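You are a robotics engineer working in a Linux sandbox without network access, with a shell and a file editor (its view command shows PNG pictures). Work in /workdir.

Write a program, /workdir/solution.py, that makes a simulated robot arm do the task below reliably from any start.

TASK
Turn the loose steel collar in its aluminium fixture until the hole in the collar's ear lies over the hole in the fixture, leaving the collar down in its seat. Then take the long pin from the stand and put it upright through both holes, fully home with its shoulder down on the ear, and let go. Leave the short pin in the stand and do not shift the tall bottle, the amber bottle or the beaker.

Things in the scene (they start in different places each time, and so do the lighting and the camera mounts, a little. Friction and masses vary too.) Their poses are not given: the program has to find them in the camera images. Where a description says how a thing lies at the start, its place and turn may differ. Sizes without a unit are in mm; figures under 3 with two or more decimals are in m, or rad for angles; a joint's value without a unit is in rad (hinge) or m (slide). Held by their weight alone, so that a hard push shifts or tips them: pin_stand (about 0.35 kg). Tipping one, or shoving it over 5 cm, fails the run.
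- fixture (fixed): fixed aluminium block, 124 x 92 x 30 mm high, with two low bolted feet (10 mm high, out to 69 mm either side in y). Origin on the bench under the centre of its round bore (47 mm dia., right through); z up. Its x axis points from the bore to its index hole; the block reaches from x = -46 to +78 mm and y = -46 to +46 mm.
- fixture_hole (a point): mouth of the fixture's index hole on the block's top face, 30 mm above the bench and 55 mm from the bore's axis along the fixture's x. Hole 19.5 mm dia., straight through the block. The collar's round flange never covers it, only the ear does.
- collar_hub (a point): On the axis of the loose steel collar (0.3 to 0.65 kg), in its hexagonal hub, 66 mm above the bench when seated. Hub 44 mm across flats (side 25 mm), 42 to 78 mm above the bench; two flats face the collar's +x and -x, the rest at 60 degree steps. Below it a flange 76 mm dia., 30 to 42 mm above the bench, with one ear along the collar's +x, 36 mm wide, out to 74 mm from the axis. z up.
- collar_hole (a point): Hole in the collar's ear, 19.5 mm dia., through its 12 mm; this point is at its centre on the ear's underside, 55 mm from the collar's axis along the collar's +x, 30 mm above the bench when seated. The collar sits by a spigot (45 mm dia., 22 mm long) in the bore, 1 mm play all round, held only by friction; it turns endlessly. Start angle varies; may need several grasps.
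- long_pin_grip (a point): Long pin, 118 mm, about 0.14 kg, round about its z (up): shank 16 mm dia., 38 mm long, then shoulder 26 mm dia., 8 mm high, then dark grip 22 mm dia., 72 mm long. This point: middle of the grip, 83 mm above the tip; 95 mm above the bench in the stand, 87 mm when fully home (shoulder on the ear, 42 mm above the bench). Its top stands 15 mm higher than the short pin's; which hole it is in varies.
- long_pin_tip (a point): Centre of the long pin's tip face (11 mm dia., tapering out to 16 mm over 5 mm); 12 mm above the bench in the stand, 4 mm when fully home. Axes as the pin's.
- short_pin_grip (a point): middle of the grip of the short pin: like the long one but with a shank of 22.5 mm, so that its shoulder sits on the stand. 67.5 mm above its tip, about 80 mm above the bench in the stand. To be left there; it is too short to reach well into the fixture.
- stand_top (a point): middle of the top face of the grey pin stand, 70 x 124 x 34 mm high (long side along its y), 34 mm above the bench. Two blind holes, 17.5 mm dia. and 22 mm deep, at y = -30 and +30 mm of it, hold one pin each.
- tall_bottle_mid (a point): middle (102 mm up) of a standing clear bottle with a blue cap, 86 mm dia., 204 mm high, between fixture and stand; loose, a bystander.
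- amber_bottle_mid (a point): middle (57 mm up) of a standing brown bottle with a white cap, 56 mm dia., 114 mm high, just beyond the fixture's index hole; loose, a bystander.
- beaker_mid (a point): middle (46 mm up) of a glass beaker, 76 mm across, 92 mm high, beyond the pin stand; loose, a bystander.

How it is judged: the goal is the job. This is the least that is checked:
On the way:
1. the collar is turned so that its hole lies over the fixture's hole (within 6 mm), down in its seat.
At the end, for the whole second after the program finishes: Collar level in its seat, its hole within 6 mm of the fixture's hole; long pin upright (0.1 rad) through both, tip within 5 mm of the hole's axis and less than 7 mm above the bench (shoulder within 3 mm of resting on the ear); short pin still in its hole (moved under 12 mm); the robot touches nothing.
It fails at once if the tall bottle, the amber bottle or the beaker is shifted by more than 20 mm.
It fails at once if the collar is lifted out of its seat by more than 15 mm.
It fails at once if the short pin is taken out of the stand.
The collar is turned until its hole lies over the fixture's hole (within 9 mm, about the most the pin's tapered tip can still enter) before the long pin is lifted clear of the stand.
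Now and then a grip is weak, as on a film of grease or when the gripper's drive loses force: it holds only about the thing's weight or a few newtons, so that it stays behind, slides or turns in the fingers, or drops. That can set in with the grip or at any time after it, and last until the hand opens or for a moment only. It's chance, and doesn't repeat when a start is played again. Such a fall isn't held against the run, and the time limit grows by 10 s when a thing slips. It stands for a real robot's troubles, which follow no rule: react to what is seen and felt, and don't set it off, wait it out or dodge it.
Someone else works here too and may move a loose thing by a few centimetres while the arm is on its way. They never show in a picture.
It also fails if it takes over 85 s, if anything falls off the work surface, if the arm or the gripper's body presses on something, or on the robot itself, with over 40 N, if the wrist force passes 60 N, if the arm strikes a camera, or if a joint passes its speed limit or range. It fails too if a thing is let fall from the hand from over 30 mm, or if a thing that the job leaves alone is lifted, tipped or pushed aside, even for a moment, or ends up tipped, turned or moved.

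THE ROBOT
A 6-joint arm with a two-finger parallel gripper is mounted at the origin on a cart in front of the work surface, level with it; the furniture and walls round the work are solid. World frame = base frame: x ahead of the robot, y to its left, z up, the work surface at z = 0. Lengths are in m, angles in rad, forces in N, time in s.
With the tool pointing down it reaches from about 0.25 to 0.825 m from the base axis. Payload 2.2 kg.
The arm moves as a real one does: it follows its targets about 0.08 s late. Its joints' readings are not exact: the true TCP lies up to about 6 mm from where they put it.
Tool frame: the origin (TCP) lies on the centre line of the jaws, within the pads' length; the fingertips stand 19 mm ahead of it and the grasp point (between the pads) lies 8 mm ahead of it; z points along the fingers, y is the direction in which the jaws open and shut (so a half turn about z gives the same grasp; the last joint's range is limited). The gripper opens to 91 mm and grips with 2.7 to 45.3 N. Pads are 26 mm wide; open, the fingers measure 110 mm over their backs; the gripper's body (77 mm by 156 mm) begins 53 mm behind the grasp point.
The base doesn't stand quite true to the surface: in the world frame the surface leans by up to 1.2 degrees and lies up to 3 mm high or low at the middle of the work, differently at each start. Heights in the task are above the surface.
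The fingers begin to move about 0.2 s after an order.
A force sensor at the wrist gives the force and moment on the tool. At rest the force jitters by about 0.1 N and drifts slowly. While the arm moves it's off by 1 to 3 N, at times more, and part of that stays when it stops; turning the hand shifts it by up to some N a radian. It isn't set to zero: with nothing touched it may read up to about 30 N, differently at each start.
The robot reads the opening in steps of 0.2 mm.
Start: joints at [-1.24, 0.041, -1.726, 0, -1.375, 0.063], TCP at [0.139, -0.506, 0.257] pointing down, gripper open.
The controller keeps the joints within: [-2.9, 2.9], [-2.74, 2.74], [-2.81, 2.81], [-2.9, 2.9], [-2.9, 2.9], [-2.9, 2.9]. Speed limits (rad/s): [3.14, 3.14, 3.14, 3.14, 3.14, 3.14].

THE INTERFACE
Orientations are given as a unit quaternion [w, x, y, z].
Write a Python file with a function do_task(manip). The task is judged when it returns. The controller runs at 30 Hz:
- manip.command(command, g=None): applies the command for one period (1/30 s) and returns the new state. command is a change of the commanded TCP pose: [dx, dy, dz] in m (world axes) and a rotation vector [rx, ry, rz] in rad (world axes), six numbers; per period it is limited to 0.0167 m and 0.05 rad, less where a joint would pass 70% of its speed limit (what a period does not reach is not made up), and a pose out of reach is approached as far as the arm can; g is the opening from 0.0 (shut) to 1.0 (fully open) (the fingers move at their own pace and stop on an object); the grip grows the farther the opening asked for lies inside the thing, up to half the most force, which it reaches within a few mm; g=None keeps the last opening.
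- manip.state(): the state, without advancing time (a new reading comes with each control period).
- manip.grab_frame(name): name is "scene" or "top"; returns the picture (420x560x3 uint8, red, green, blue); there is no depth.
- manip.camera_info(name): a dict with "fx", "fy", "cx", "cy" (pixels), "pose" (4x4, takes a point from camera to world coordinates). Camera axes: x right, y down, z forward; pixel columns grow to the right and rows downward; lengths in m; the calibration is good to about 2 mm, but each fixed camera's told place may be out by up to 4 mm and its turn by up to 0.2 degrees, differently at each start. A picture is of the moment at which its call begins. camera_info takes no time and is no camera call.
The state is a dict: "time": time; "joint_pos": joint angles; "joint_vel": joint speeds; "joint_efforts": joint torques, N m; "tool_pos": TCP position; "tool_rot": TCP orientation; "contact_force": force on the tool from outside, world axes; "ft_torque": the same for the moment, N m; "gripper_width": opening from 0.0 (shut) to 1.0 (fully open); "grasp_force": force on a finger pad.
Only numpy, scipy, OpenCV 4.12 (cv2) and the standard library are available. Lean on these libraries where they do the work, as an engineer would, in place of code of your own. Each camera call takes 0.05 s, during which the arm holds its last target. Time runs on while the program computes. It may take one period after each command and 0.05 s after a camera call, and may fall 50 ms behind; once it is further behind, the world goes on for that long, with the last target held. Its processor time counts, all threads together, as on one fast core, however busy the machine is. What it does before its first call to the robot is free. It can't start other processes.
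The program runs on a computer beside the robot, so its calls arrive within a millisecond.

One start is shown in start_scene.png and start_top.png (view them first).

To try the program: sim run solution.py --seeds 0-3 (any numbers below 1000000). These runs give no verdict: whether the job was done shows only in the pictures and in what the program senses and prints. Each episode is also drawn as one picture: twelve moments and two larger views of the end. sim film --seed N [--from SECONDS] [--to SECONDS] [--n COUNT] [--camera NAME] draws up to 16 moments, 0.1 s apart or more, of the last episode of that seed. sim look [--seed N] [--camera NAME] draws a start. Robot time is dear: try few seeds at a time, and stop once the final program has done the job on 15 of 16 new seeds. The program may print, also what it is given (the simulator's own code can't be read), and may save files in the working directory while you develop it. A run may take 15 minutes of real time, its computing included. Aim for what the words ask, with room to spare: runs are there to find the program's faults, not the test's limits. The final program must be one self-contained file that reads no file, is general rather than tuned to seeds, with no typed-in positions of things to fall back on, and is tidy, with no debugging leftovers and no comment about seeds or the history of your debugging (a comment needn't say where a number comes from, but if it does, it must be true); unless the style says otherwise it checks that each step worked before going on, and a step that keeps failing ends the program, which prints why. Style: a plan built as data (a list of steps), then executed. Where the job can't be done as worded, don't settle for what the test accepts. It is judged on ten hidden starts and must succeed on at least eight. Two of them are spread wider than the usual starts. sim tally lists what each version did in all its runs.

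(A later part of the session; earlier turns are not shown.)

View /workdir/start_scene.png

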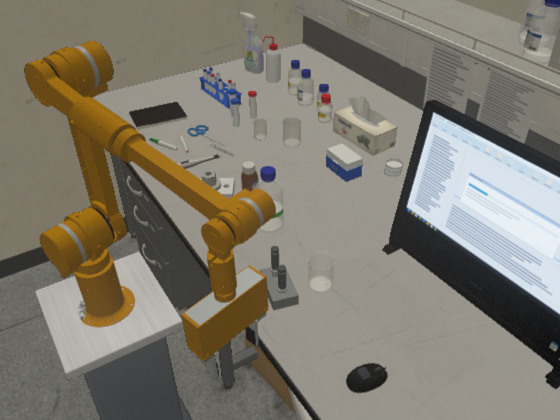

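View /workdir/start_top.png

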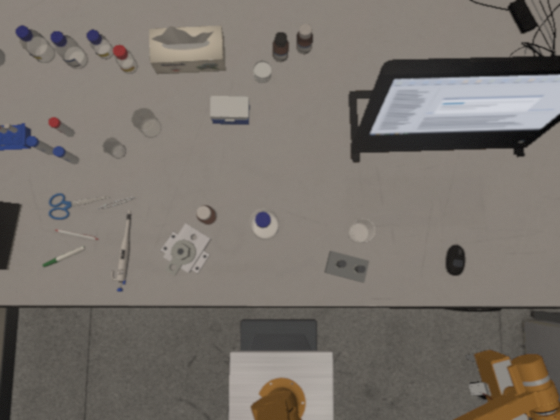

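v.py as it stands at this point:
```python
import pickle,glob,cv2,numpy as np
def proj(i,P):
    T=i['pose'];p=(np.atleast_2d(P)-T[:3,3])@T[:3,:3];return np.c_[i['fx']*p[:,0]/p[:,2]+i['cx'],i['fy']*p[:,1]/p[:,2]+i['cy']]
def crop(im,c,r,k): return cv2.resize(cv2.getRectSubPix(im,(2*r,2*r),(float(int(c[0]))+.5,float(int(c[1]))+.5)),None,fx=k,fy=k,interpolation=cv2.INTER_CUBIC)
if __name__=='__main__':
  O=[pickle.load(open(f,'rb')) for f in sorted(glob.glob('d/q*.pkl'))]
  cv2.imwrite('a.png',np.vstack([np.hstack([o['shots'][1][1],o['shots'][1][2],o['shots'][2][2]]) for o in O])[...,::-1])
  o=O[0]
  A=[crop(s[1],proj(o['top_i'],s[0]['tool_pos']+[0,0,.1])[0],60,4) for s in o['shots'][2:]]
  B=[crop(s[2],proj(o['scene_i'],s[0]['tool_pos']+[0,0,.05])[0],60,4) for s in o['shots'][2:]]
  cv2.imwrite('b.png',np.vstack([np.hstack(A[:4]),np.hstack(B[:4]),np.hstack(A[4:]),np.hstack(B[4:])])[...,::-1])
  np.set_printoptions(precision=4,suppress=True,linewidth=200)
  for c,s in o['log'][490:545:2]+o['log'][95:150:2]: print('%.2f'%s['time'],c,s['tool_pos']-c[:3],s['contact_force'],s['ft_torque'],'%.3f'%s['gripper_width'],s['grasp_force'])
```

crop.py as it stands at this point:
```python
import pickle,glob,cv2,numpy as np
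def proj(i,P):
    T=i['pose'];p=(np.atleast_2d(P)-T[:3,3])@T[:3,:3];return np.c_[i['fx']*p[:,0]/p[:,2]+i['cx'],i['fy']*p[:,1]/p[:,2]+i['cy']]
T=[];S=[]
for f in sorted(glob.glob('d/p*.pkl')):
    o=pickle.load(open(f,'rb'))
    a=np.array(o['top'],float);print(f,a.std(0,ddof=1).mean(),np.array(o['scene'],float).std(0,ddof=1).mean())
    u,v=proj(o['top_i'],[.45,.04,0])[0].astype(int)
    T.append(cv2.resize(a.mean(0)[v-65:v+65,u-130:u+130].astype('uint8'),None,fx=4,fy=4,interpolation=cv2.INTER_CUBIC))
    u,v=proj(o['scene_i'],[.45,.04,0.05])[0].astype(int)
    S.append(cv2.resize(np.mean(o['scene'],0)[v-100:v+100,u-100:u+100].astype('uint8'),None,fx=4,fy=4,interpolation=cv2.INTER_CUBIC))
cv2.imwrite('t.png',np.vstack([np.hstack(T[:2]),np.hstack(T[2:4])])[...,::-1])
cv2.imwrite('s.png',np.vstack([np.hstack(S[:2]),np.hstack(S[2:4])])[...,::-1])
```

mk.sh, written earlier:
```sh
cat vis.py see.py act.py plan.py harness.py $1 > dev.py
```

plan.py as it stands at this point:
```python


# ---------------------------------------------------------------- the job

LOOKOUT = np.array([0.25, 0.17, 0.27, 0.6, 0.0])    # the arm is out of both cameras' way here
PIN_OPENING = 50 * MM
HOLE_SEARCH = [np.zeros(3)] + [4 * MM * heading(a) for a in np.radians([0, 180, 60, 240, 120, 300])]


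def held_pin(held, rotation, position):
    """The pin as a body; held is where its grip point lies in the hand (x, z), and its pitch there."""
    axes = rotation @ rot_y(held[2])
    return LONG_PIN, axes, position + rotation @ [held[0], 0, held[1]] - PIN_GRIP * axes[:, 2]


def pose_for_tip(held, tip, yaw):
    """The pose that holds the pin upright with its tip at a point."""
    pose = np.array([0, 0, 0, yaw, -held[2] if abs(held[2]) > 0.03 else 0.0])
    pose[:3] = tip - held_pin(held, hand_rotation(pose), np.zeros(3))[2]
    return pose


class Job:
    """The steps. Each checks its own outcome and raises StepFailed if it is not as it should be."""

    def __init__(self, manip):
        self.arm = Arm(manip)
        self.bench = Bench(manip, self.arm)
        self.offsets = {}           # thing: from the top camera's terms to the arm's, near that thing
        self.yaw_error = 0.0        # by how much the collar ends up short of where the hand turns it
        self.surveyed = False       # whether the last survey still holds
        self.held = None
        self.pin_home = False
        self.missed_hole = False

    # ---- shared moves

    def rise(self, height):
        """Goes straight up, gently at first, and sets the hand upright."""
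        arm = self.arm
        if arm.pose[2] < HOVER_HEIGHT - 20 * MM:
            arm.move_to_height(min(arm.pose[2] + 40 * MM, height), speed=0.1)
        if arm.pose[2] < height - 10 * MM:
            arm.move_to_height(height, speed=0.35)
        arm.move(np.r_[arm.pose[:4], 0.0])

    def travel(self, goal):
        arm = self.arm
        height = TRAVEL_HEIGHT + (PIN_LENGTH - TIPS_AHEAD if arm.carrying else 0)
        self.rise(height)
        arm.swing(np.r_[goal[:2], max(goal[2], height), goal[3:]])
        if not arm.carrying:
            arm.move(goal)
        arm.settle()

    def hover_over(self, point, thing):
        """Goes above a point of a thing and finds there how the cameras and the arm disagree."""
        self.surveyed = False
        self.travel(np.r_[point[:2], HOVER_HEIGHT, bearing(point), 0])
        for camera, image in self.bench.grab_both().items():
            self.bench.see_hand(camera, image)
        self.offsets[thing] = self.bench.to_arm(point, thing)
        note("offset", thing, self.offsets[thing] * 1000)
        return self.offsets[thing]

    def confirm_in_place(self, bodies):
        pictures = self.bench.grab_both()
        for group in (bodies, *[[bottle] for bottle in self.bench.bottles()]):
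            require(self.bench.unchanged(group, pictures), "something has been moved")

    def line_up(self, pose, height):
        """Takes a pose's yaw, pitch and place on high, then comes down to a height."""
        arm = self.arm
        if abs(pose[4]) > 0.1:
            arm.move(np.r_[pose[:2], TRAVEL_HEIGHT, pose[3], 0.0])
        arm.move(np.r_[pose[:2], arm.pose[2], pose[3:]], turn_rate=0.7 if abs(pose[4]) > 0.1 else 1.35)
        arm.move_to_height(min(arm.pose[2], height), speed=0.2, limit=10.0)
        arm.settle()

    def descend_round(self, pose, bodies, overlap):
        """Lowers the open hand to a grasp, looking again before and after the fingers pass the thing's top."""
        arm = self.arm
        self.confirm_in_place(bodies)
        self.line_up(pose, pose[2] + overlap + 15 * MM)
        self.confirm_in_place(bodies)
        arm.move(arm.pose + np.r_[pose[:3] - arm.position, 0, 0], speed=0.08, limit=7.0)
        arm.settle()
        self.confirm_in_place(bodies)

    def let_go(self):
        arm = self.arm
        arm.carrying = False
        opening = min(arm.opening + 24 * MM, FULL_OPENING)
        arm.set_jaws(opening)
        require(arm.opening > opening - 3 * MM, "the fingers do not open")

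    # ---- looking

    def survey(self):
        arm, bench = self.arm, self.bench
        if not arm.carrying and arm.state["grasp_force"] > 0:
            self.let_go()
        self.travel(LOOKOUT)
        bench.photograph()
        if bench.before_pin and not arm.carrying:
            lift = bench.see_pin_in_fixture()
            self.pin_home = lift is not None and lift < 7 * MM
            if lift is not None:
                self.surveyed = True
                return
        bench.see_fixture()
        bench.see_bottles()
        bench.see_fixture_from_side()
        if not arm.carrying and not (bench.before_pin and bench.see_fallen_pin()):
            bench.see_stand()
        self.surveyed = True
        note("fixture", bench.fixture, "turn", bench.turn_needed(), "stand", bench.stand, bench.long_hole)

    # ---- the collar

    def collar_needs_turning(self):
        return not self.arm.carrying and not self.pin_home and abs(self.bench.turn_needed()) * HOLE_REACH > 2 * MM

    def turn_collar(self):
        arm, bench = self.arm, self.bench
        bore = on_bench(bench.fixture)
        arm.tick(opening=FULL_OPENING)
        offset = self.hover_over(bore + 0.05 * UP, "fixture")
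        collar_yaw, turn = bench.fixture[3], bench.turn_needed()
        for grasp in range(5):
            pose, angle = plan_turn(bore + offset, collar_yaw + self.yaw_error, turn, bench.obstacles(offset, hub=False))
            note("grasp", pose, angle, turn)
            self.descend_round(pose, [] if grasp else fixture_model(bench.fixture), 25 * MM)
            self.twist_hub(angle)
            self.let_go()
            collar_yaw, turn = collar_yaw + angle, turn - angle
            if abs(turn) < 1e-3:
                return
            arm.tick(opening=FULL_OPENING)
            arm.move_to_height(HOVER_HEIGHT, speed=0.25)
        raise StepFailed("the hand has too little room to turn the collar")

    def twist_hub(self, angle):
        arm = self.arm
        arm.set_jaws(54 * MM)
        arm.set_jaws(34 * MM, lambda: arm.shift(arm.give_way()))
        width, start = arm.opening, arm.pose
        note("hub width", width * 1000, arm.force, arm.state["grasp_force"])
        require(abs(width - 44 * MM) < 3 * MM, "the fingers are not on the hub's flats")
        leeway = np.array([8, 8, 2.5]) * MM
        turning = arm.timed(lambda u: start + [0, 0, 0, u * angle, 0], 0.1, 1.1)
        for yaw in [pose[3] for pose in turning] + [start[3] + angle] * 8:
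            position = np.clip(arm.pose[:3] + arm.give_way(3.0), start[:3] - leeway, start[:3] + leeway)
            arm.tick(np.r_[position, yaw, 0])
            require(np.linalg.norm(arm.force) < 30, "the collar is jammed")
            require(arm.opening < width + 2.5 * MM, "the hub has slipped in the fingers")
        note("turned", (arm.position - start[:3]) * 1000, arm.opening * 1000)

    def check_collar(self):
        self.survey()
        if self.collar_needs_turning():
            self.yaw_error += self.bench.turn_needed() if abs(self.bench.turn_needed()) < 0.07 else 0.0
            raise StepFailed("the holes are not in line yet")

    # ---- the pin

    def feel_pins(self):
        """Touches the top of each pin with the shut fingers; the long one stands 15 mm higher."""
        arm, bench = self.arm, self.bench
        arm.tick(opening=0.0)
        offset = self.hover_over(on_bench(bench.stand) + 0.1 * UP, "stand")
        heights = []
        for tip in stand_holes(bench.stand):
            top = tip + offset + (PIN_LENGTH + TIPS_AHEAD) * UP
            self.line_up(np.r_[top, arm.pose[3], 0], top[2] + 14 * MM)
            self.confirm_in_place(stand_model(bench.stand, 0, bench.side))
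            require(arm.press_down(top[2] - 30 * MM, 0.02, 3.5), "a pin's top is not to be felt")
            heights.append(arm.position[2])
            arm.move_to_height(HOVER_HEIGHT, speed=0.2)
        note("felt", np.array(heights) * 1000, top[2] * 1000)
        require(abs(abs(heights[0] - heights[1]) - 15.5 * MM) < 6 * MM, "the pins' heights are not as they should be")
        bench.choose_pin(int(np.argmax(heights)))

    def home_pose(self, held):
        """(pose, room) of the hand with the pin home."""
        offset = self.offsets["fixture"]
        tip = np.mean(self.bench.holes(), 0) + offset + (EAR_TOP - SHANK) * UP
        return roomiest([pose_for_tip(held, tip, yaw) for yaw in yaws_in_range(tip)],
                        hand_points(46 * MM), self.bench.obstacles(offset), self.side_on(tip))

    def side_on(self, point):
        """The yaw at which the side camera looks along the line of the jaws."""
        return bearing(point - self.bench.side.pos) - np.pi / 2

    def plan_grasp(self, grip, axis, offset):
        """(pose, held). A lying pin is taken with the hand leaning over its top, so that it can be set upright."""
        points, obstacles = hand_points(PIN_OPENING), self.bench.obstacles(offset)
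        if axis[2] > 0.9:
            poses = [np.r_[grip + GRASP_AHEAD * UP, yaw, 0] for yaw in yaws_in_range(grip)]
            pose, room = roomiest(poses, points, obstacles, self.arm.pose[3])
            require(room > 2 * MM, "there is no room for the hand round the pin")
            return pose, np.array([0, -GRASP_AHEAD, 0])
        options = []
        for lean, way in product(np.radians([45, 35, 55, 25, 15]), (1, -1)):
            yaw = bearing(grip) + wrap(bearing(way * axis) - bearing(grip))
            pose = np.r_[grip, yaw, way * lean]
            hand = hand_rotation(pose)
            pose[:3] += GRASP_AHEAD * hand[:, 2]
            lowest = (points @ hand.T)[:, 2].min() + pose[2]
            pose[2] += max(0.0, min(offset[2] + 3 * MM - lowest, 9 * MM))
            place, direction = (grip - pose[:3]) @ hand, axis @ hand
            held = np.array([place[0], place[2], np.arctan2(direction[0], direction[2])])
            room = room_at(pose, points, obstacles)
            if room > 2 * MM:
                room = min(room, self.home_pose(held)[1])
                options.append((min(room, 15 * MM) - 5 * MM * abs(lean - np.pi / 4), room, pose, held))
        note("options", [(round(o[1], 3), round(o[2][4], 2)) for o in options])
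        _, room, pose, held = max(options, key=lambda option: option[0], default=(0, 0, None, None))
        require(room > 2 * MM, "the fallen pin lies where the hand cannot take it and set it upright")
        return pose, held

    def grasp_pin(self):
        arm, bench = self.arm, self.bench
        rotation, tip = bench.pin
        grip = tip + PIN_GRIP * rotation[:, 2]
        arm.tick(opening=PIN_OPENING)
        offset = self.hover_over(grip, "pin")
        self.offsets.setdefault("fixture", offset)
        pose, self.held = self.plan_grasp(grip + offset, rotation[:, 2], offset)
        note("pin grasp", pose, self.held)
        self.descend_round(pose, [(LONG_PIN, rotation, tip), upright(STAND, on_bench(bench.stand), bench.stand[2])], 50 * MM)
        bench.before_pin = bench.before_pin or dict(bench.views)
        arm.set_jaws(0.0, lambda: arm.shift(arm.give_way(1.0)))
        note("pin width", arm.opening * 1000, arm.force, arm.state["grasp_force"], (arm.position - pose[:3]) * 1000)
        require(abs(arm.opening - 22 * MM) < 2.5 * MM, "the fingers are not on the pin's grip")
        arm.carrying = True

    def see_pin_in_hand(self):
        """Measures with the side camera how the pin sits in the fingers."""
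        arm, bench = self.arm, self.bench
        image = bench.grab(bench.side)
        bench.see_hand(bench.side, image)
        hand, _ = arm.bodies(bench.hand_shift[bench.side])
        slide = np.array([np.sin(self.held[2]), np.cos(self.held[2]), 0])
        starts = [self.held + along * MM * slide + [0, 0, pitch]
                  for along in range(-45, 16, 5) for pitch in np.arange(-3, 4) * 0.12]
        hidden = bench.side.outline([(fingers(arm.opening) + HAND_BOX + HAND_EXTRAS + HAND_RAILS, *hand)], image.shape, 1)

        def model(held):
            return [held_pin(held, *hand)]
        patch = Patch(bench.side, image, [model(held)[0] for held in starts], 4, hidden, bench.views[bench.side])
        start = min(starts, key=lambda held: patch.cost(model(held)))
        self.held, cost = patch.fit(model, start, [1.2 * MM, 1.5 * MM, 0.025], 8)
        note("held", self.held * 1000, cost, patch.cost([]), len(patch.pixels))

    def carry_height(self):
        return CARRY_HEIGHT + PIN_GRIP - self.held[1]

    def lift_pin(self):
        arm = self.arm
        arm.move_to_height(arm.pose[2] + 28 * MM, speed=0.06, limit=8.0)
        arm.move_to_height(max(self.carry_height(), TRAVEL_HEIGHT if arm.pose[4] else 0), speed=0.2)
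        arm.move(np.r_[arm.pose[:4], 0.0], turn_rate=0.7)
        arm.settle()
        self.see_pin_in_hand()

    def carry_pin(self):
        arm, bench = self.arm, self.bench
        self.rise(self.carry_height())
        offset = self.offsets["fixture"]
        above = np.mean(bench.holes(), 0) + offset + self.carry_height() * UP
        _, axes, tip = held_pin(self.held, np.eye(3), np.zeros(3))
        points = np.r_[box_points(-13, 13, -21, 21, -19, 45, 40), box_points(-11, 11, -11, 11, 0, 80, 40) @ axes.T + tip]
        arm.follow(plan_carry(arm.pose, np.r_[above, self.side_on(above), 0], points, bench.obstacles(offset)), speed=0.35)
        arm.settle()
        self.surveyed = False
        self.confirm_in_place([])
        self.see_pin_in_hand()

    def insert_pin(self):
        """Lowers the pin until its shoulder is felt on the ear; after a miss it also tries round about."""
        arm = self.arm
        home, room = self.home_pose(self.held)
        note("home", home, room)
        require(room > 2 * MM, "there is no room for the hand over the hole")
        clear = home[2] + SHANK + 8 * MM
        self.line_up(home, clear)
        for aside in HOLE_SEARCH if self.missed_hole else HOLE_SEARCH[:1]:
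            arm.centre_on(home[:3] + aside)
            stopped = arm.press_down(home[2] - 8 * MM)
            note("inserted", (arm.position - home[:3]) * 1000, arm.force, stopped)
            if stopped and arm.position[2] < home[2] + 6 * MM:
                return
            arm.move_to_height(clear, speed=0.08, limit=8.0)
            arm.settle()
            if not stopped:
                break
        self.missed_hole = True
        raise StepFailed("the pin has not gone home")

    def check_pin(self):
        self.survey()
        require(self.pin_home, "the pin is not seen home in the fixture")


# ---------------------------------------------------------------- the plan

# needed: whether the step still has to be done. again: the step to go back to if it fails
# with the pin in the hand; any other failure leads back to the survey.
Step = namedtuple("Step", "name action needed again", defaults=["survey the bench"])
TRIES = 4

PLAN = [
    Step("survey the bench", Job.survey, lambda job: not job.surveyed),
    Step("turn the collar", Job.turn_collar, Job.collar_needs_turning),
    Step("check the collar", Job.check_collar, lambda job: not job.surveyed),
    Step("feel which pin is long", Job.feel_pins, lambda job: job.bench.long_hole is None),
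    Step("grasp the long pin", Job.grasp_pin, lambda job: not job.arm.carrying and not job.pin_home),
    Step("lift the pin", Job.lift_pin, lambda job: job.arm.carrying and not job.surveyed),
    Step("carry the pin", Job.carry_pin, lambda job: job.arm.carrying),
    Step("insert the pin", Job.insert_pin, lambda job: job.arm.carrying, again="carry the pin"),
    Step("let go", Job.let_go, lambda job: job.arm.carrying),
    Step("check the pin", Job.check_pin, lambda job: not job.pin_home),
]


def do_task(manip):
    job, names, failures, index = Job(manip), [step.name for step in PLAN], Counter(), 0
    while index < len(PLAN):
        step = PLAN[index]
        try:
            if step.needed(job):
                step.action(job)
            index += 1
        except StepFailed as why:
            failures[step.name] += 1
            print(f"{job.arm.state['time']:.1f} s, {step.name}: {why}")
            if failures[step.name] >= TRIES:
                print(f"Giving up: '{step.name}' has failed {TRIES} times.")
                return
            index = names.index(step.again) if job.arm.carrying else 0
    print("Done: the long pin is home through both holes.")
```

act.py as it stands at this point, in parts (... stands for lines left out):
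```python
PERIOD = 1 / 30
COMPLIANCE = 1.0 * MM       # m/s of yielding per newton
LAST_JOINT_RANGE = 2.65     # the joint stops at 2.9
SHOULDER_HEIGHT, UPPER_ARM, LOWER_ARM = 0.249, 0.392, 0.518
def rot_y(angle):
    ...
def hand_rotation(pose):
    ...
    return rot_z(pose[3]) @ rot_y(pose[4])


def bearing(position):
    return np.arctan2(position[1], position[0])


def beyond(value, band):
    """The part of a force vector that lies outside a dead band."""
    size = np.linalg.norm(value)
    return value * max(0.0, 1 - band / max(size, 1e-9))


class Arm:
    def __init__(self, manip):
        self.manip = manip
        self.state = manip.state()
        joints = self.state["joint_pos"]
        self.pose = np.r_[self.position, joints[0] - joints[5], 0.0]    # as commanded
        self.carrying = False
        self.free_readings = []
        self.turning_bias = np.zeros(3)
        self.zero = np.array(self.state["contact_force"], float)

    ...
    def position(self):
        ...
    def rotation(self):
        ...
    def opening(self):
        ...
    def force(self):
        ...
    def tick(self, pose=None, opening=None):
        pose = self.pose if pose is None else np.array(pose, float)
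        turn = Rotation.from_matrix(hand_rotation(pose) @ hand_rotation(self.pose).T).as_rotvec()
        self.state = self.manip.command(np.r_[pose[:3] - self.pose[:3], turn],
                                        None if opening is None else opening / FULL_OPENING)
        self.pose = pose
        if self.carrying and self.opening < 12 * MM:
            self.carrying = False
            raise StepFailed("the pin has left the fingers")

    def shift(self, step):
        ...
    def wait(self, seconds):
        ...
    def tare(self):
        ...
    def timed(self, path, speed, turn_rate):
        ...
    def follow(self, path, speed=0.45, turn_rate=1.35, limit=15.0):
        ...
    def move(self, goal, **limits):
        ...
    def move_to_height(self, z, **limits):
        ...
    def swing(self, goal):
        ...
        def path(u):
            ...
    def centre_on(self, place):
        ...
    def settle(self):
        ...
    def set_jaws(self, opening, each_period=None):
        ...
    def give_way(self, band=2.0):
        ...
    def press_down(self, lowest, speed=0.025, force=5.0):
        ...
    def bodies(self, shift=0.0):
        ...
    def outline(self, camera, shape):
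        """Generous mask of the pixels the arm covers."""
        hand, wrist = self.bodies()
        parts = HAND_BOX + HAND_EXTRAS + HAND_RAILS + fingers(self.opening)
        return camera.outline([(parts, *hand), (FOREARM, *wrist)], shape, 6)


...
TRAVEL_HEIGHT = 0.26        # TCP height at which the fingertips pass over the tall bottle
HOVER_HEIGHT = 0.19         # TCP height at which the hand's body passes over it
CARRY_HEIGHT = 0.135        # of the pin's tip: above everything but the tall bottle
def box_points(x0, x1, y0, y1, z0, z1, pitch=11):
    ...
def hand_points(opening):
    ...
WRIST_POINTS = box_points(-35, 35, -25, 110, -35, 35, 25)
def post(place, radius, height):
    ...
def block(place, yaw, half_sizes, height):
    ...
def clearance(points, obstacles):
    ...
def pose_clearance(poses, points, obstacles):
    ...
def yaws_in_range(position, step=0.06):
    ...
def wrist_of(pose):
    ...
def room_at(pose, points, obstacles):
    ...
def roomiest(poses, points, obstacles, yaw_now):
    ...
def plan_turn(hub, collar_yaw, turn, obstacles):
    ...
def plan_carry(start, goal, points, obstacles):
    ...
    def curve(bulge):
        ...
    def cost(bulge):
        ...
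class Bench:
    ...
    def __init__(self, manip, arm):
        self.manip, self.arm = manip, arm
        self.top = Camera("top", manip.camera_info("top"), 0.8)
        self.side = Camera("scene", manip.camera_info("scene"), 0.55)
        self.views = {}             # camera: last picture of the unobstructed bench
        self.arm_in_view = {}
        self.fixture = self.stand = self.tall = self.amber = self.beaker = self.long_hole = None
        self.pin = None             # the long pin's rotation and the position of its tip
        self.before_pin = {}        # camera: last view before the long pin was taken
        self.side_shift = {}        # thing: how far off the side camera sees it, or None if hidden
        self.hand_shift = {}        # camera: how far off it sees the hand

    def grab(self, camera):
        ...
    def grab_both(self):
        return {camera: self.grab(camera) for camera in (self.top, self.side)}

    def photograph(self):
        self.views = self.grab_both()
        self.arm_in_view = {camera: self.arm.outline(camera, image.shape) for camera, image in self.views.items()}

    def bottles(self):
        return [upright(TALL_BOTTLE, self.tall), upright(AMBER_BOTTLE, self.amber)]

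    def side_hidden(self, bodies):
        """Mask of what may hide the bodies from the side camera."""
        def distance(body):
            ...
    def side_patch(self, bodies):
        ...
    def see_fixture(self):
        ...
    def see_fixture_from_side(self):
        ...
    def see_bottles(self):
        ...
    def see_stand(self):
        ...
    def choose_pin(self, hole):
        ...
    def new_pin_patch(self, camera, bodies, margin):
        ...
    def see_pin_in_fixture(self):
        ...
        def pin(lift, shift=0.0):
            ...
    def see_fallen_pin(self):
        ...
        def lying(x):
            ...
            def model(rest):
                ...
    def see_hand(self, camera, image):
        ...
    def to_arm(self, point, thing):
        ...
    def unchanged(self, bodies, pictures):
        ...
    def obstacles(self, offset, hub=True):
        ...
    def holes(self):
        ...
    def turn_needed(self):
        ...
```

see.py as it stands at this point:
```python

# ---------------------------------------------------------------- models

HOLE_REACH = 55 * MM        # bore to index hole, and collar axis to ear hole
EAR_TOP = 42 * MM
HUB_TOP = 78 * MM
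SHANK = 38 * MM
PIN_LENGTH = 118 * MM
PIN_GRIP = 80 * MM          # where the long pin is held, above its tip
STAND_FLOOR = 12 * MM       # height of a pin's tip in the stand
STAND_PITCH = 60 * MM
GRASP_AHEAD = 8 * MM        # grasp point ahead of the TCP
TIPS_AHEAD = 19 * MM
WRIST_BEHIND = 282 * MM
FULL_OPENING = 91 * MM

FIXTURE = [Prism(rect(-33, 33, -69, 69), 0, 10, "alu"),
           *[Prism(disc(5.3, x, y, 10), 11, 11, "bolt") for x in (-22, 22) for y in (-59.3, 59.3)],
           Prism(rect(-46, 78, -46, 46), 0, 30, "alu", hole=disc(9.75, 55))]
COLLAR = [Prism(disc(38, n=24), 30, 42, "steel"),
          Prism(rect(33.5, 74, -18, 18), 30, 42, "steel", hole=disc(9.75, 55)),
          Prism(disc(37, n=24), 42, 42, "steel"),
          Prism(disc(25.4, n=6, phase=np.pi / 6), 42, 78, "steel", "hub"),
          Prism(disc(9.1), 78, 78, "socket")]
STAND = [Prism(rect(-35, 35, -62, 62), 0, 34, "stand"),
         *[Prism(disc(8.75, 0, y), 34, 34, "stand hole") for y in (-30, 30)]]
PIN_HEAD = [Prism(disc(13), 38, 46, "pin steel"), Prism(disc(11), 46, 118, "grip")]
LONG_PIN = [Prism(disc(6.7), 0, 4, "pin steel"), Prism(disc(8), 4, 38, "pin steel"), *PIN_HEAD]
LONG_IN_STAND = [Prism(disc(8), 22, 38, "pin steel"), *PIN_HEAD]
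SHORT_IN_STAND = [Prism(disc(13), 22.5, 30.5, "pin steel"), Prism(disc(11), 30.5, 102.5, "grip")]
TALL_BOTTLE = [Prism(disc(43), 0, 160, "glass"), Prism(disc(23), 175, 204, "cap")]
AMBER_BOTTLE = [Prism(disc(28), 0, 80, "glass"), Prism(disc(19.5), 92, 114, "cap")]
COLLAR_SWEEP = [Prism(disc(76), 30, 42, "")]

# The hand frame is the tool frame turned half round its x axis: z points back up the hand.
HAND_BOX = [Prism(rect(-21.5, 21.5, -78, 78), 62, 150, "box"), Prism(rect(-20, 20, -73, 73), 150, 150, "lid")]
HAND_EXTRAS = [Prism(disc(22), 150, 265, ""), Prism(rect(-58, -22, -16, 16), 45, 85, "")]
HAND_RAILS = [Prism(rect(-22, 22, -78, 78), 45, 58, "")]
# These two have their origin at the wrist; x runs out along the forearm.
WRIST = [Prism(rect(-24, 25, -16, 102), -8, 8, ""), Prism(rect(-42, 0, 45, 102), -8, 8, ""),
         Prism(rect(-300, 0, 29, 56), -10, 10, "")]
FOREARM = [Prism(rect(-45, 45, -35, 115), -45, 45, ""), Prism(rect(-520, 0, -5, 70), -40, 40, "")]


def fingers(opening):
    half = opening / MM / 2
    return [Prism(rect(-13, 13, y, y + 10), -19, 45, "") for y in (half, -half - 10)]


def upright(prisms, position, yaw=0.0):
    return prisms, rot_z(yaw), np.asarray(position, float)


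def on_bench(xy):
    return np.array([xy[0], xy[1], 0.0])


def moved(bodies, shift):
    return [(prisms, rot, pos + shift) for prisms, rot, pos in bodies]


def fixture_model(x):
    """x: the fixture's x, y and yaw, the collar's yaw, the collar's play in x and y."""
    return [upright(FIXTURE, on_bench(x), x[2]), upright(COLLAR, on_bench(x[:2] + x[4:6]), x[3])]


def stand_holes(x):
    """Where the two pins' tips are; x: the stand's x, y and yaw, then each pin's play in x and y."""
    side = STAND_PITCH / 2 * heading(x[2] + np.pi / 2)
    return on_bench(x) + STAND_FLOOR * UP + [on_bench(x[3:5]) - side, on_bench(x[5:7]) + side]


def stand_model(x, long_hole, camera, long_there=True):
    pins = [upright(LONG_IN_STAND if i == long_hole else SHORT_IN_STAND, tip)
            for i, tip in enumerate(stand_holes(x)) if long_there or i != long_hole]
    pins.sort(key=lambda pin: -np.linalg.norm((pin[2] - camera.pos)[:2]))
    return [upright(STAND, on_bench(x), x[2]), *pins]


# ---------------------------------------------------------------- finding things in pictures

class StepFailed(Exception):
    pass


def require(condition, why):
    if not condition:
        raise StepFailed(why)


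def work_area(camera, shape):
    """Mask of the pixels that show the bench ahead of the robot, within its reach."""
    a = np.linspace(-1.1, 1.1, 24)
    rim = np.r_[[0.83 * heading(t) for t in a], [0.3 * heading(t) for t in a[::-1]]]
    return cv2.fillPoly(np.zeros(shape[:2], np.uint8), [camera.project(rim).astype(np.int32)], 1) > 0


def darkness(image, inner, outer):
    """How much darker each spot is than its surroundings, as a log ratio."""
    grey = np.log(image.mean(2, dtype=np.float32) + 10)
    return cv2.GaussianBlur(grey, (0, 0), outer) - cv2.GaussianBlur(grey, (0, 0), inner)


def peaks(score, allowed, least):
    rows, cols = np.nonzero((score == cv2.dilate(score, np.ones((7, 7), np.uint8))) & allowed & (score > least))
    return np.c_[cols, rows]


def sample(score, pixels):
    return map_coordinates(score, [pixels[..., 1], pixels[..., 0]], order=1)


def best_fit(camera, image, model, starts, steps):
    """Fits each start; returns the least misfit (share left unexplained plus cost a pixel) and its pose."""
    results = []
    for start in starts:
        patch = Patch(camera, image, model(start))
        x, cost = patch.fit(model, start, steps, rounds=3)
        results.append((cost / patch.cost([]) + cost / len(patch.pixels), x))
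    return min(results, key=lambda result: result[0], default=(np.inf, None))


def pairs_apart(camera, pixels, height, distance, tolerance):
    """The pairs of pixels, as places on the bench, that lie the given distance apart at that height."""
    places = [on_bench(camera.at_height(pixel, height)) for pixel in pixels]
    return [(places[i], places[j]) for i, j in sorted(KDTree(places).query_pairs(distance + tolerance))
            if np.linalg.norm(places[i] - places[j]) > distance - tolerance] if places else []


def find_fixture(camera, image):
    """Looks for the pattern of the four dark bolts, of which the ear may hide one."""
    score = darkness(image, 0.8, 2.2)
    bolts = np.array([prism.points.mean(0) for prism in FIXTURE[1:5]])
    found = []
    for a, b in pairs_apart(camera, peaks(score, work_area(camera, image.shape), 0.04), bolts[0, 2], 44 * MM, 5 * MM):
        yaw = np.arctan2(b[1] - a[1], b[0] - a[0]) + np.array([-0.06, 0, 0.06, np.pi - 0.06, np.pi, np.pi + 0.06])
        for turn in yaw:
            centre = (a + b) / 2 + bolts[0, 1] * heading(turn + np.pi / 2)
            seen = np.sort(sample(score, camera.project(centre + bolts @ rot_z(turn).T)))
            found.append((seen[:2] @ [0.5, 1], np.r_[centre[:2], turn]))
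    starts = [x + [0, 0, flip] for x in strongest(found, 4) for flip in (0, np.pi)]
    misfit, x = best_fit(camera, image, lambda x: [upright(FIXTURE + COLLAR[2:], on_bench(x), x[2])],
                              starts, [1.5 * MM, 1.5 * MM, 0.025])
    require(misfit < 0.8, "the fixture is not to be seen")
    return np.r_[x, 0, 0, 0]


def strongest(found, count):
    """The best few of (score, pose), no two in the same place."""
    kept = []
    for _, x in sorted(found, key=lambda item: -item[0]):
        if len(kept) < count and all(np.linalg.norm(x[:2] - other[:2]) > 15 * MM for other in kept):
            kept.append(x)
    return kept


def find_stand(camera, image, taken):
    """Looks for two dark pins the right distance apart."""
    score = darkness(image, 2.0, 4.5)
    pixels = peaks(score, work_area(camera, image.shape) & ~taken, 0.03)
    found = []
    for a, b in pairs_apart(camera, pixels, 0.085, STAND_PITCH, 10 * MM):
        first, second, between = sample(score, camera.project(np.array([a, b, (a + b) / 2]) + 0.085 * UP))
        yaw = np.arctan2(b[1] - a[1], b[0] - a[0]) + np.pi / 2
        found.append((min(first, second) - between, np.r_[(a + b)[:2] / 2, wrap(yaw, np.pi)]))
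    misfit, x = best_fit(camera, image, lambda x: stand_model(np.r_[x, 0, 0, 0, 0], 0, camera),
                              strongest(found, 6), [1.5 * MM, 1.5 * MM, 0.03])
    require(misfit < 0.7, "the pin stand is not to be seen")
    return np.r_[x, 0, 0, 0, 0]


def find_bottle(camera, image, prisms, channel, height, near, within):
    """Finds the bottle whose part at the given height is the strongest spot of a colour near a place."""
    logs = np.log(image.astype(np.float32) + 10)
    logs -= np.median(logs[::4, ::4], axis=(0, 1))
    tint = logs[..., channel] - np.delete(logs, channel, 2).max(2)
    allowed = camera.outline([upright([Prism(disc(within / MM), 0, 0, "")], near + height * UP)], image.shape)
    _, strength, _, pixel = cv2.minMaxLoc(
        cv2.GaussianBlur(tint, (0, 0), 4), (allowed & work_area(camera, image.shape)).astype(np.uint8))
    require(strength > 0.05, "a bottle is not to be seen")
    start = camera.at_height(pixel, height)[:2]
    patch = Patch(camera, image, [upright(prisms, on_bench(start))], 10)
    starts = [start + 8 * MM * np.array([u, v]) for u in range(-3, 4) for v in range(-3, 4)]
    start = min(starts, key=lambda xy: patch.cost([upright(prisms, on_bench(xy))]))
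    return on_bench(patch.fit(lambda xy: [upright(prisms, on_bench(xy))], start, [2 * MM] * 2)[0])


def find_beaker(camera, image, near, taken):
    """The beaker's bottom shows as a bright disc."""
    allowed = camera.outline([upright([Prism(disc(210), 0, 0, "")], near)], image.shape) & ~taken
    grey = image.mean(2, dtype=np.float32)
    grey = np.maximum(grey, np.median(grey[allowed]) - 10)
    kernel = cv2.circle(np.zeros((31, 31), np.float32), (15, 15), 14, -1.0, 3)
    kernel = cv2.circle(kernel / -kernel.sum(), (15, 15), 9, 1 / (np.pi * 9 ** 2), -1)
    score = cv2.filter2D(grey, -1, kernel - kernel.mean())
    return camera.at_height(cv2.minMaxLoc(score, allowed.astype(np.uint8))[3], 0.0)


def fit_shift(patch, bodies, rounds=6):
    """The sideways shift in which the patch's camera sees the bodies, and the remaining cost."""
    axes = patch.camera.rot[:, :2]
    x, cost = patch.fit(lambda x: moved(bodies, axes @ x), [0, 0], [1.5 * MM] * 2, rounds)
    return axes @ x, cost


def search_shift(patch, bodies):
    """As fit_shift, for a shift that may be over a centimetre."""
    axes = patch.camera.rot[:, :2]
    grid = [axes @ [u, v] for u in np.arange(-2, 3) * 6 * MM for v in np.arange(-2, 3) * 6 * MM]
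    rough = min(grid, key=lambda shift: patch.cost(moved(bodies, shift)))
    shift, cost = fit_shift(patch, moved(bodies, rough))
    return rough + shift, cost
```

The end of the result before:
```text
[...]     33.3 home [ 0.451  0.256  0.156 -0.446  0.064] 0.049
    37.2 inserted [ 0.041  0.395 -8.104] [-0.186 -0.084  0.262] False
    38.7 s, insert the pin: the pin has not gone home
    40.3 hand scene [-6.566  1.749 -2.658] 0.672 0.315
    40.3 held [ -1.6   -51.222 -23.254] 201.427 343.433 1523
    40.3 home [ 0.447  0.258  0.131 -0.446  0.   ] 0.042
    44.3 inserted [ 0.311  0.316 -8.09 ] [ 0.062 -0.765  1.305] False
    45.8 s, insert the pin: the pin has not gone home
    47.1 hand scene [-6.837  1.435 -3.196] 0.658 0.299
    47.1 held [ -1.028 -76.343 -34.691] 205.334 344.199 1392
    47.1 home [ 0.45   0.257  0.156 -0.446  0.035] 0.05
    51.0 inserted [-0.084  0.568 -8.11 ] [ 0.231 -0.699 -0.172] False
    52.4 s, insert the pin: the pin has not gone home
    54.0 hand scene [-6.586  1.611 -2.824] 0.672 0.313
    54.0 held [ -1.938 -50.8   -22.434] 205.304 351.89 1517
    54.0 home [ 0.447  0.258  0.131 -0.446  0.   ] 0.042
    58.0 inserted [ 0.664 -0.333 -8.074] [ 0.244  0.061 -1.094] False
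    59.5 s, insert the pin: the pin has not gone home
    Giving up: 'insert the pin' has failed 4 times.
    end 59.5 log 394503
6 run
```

```bash
cd /workdir; cat > replay.py <<'E'
exec(open('vis.py').read()+open('see.py').read()+open('act.py').read()+open('plan.py').read())
import pickle,glob,time
from v import crop
np.set_printoptions(precision=3,suppress=True,linewidth=200)
def note(*a): print(*[round(float(x),3) if isinstance(x,(float,np.floating)) else x for x in a])
class Fake:
    def __init__(s,k): s.L=pickle.load(open('d/r%s.pkl'%k,'rb'));s.t=0
    def camera_info(s,n): return s.L[n]
    def near(s,n): return min([f for f in s.L['frames'] if f[0]==n],key=lambda f:abs(f[1]['time']-s.t))
    def state(s): return s.near('scene')[1]
    def grab_frame(s,n): return s.near(n)[2]
def at(job,t): job.arm.manip.t=t;job.arm.state=job.arm.manip.state()
E
cat > t6.py <<'E'
exec(open('replay.py').read())
V=[]
for k,t0,ts in [(430901,15.3,(26,28.6)),(415944,19,(28.4,31.5)),(412024,17.3,(27.5,31)),(416538,16.8,(26.1,29)),(435065,19,(28.2,30.6)),(394503,19,(30,33.3)),(402466,35.5,(44,46.7))]:
    job=Job(Fake(k));at(job,t0);job.bench.photograph();b=job.bench;row=[]
    for t in ts:
        at(job,t);job.held=np.array([0,-.008,0]);job.see_pin_in_hand();im=b.grab(b.side);c=b.side.project(job.arm.position-[0,0,.03])
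        hand,_=job.arm.bodies(b.hand_shift[b.side]);m=b.side.outline([held_pin(job.held,*hand)],im.shape);i2=im.copy();i2[dilate(m,1)&~m]=(255,0,0)
        row+=[crop(im,c,36,4),crop(i2,c,36,4),crop(b.views[b.side],c,36,4)]
    V.append(np.hstack(row))
cv2.imwrite('a.png',np.vstack(V)[...,::-1])
E
python3 t6.py | grep held
```

View /workdir/a.png

```text
held [ -1.695 -55.884 -27.344] 499.736 996.235 806
held [-0.879 -7.908  1.355] 95.413 267.928 1115
held [  5.547 -53.404 321.045] 530.801 1142.003 645
held [  1.509  -7.407 -14.521] 141.903 494.947 1449
held [  0.452 -53.22  146.345] 747.993 1388.593 823
held [-0.447 -9.785  6.971] 96.115 433.81 1104
held [ -1.195 -55.851 -19.106] 442.833 944.996 1073
held [-0.002 -8.25  17.145] 162.696 559.156 1415
held [ -0.215 -58.463  -2.037] 415.332 872.215 1269
held [ 1.881 -7.258 12.802] 60.117 372.457 1268
held [  -6.881  -59.524 -393.171] 748.261 1337.716 753
held [-2.181 -8.643 -0.944] 71.445 338.382 1200
held [-0.492 -6.57  -2.958] 348.579 648.022 733
held [ 1.833 -6.349  2.533] 224.621 592.101 1374
```

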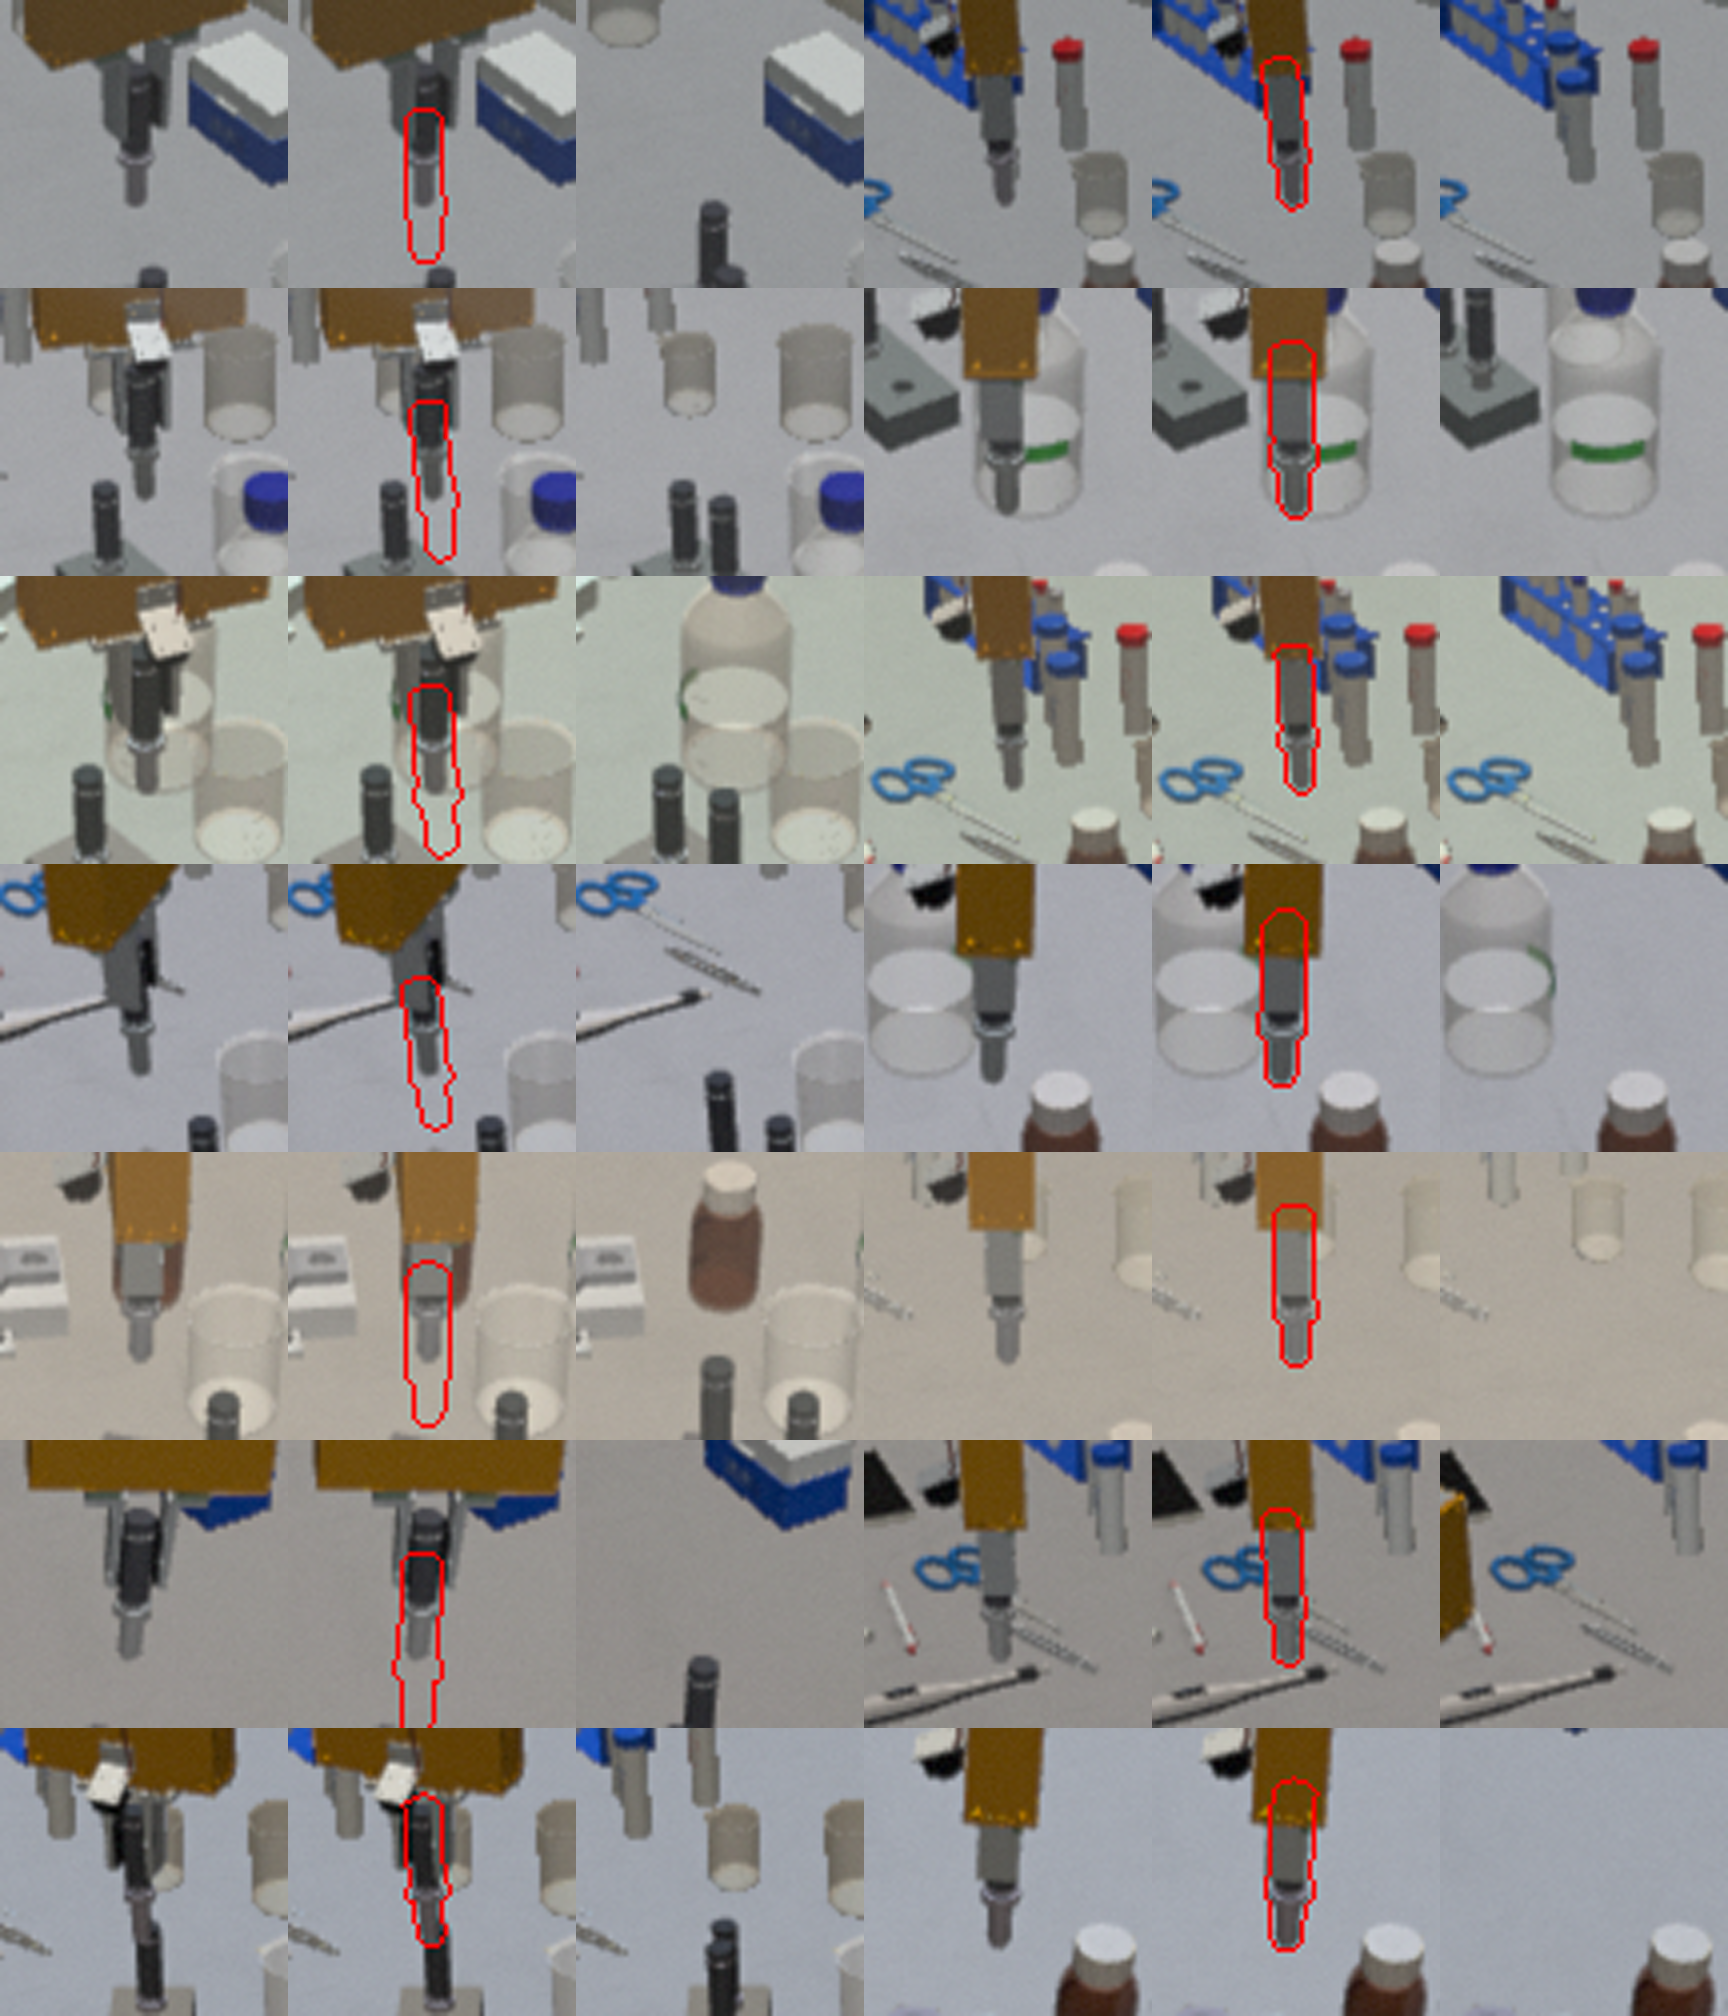

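```bash
cd /workdir; cat > ed.py <<'E'
class F:
    def __init__(s,p): s.p=p;s.s=open(p).read()
    def __call__(s,a,b,n=1):
        assert s.s.count(a)==n,(s.s.count(a),a)
        s.s=s.s.replace(a,b);open(s.p,'w').write(s.s)
    def between(s,a,b,new):
        i=s.s.index(a);j=s.s.index(b,i);s.s=s.s[:i]+new+s.s[j:];open(s.p,'w').write(s.s)
E
python3 - <<'E'
from ed import F
a=F('act.py');p=F('plan.py')
hp=p.s[p.s.index('def held_pin'):p.s.index('def pose_for_tip')]
p(hp,'')
a('def beyond(',hp+'def beyond(')
a('''        self.carrying = False
        self.free''','''        self.carrying = False
        self.held = None            # how the pin sits in the hand, see held_pin()
        self.free''')
a('''        return camera.outline([(parts, *hand), (FOREARM, *wrist)], shape, 6)''','''        load = [(SLID_PIN, *held_pin(self.held, *hand)[1:])] if self.carrying else []
        return camera.outline([(parts, *hand), (FOREARM, *wrist), *load], shape, 6)''')
s=F('see.py')
s('''COLLAR_SWEEP =''','''SLID_PIN = [Prism(disc(18), -40, 118, "")]
COLLAR_SWEEP =''')
a("self.arm_in_view","self.stale",a.s.count("self.arm_in_view"))
a("        self.stale = {}\n","        self.stale = {}             # camera: mask of where that picture does not show the bench as it is\n")
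a('''    def bottles(self):''','''    def pin_taken(self):
        self.before_pin = self.before_pin or self.views
        for camera, image in self.views.items():
            self.stale[camera] |= camera.outline([(LONG_PIN, *self.pin)], image.shape, 4)

    def bottles(self):''')
p('''        bench.before_pin = bench.before_pin or dict(bench.views)
''','''        bench.pin_taken()
''')
p("        self.held = None\n","        self.as_grasped = None      # how the pin sat in the hand when it was taken\n")
p("pose, self.held = self.plan_grasp","pose, held = self.plan_grasp")
p('note("pin grasp", pose, self.held)','note("pin grasp", pose, held)')
p("        arm.carrying = True\n","        arm.carrying, arm.held, self.as_grasped = True, held, held\n")
p.between("        slide = np.array(","    def carry_height",'''        axis = np.array([np.sin(self.as_grasped[2]), np.cos(self.as_grasped[2]), 0])
        starts = [self.as_grasped + slide * MM * axis + [0, 0, pitch]
                  for slide in range(-40, 16, 5) for pitch in np.arange(-3, 4) * 0.12]
        if abs(self.as_grasped[2]) > 0.5:
            starts += [self.as_grasped * [1, 1, share] for share in np.arange(0, 0.8, 0.1)]
        parts = fingers(arm.opening) + HAND_BOX + HAND_EXTRAS + HAND_RAILS
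        hidden = bench.side.outline([(parts, *hand)], image.shape, 1) | bench.stale[bench.side]

        def model(held):
            return [held_pin(held, *hand)]
        patch = Patch(bench.side, image, [model(held)[0] for held in starts], 4, hidden, bench.views[bench.side])
        start = min(starts, key=lambda held: patch.cost(model(held)) + 600 * np.linalg.norm((held - arm.held)[:2]))
        arm.held, cost = patch.fit(model, start, [1.2 * MM, 1.5 * MM, 0.025], 8)
        note("held", arm.held * 1000, cost, patch.cost([]), len(patch.pixels), arm.state["grasp_force"])

''')
p("self.held[1]","self.arm.held[1]");p("held_pin(self.held,","held_pin(arm.held,");p("self.home_pose(self.held)","self.home_pose(arm.held)")
p("HOLE_REACH > 2 * MM","HOLE_REACH > 2.5 * MM")
E
sed -i 's/job=Job(Fake(k));at(job,t0);job.bench.photograph();/job=Job(Fake(k));at(job,t0);job.survey_=[f() for f in (job.bench.photograph,job.bench.see_fixture,job.bench.see_bottles,job.bench.see_stand,job.bench.pin_taken)];/; s/job.held=np.array(\[0,-.008,0\]);job.see_pin_in_hand();/job.arm.held=job.as_grasped=np.array([0,-.008,0]);job.arm.carrying=True;job.see_pin_in_hand();job.confirm_in_place([]);/; s/held_pin(job.held/held_pin(job.arm.held/' t6.py; python3 t6.py 2>&1| egrep -v "^hand|^long"
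cat > hook_probe.py <<'E'
_lg=Job.insert_pin
def _ins(job):
    _lg(job);arm=job.arm
    home,_=job.home_pose(arm.held)
    arm.move_to_height(arm.pose[2]+.008,speed=.03);arm.settle();p0=arm.pose.copy();res=[]
    for d in (heading(bearing(p0)),heading(bearing(p0)+np.pi/2)):
        e=[]
        for sg in(1,-1):
            for i in range(90):
                arm.shift(d*sg*.006*PERIOD)
                if -sg*(arm.force@d)>2:break
            e.append((arm.position-home[:3])@d*1000)
        p0[:3]+=d*np.mean(e)/1000;arm.move(p0);res.append(e)
    note('PROBE radial,tangential',np.array(res).ravel(),np.mean(res,1))
    arm.press_down(home[2]-.008)
PLAN[7]=PLAN[7]._replace(action=_ins)
E
sh mk.sh hook_probe.py; sim run dev.py --seeds 10 | grep -v drawn
```

```text
held [-2.92  -9.977 -4.032] 71.342 388.774 475 22.497
held [-0.879 -7.908  1.355] 93.488 266.004 1073 22.498
held [  3.318  -8.772 -88.627] 45.461 467.453 324 22.388
changed scene 13 2089
held [  1.509  -7.407 -14.521] 140.449 493.492 1397 22.389
held [ 1.838 -8.57  18.951] 116.655 513.84 437 22.324
held [-0.447 -9.785  6.971] 94.708 432.403 1070 22.324
held [ -1.502 -10.144  -1.074] 65.791 323.101 728 22.619
held [-0.002 -8.25  17.145] 159.457 555.917 1366 22.618
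held [ -0.52   -5.781 -10.394] 59.557 213.554 893 22.637
held [ 1.881 -7.258 12.802] 58.914 371.254 1222 22.637
held [ -6.841 -10.297 -28.666] 105.9 555.769 355 22.147
held [-2.181 -8.643 -0.944] 70.014 336.951 1155 22.147
held [ 0.431 -4.88  14.945] 64.597 335.238 405 22.622
changed scene 19 2163
held [ 1.833 -6.349  2.533] 218.795 586.275 1323 22.623
changed scene 20 2163
seed 10: ran (44.88 s, 1.15 s of it while the program computed)
  peaks (forces smoothed over 0.04 s; joint_speed as a share of its limit): {'wrist_N': 14.4, 'joint_speed': 0.53}
  printed:
    3.9 long? [1050.15283203125, 639.8740234375] 1.0 [array([2.594, 1.684, 3.775]), array([2.658, 1.603, 3.729])]
    3.9 fixture [ 0.483  0.134  5.861  9.386  0.    -0.   ] turn 2.763 stand [ 0.5   -0.155  0.718  0.    -0.001 -0.    -0.001] 1
    6.3 hand top [-3.047 -0.543 -0.282] 0.425 0.068
    6.3 hand scene [0.228 2.514 3.018] 0.813 0.228
    6.3 offset fixture [2.98  0.288 3.002]
    6.3 grasp [ 0.486  0.134  0.077 -0.563  0.   ] 2.763 2.763
    11.0 hub width 43.694 [ 0.095 -0.652  0.762] 22.621
    15.1 turned [ 3.948 -3.497  1.128] 43.694
    19.3 fixture [ 0.483  0.134  5.861  5.839  0.001 -0.001] turn 0.03 stand [ 0.499 -0.155  0.716  0.001 -0.001  0.    -0.001] 1
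    22.3 hand top [-3.715  2.309 -0.367] 0.297 0.044
    22.3 hand scene [-1.158  3.351  2.974] 0.735 0.285
    22.3 offset pin [ 3.688 -2.229  1.072]
    22.3 pin grasp [ 0.484 -0.136  0.101 -0.523  0.   ] [ 0.    -0.008  0.   ]
    26.2 pin width 21.327 [-0.04  -0.441  0.293] 22.649 [-0.391  0.448 -0.118]
    28.2 hand scene [-1.672  3.608  2.897] 0.664 0.269
    28.2 held [ -0.306  -4.785 -13.099] 62.774 213.929 935 22.648
    30.0 hand scene [-0.423  3.278  3.419] 0.66 0.281
    30.0 held [ 1.226 -7.166  3.351] 45.984 301.298 1148 22.648
    30.0 home [ 0.535  0.111  0.094 -0.467  0.   ] 0.021
    33.9 inserted [ 0.369  0.085 -0.353] [-1.804 -2.163 16.083] True
    38.1 PROBE radial,tangential [-1.395 -3.33   1.186 -0.254] [-2.362  0.466]
    43.4 in fixture? 0.622 0.214 [-2.365 -0.285 -0.22 ]
    43.4 lift -0.002 1.0
    Done: the long pin is home through both holes.
    end 43.4 log 435065
1 run
```

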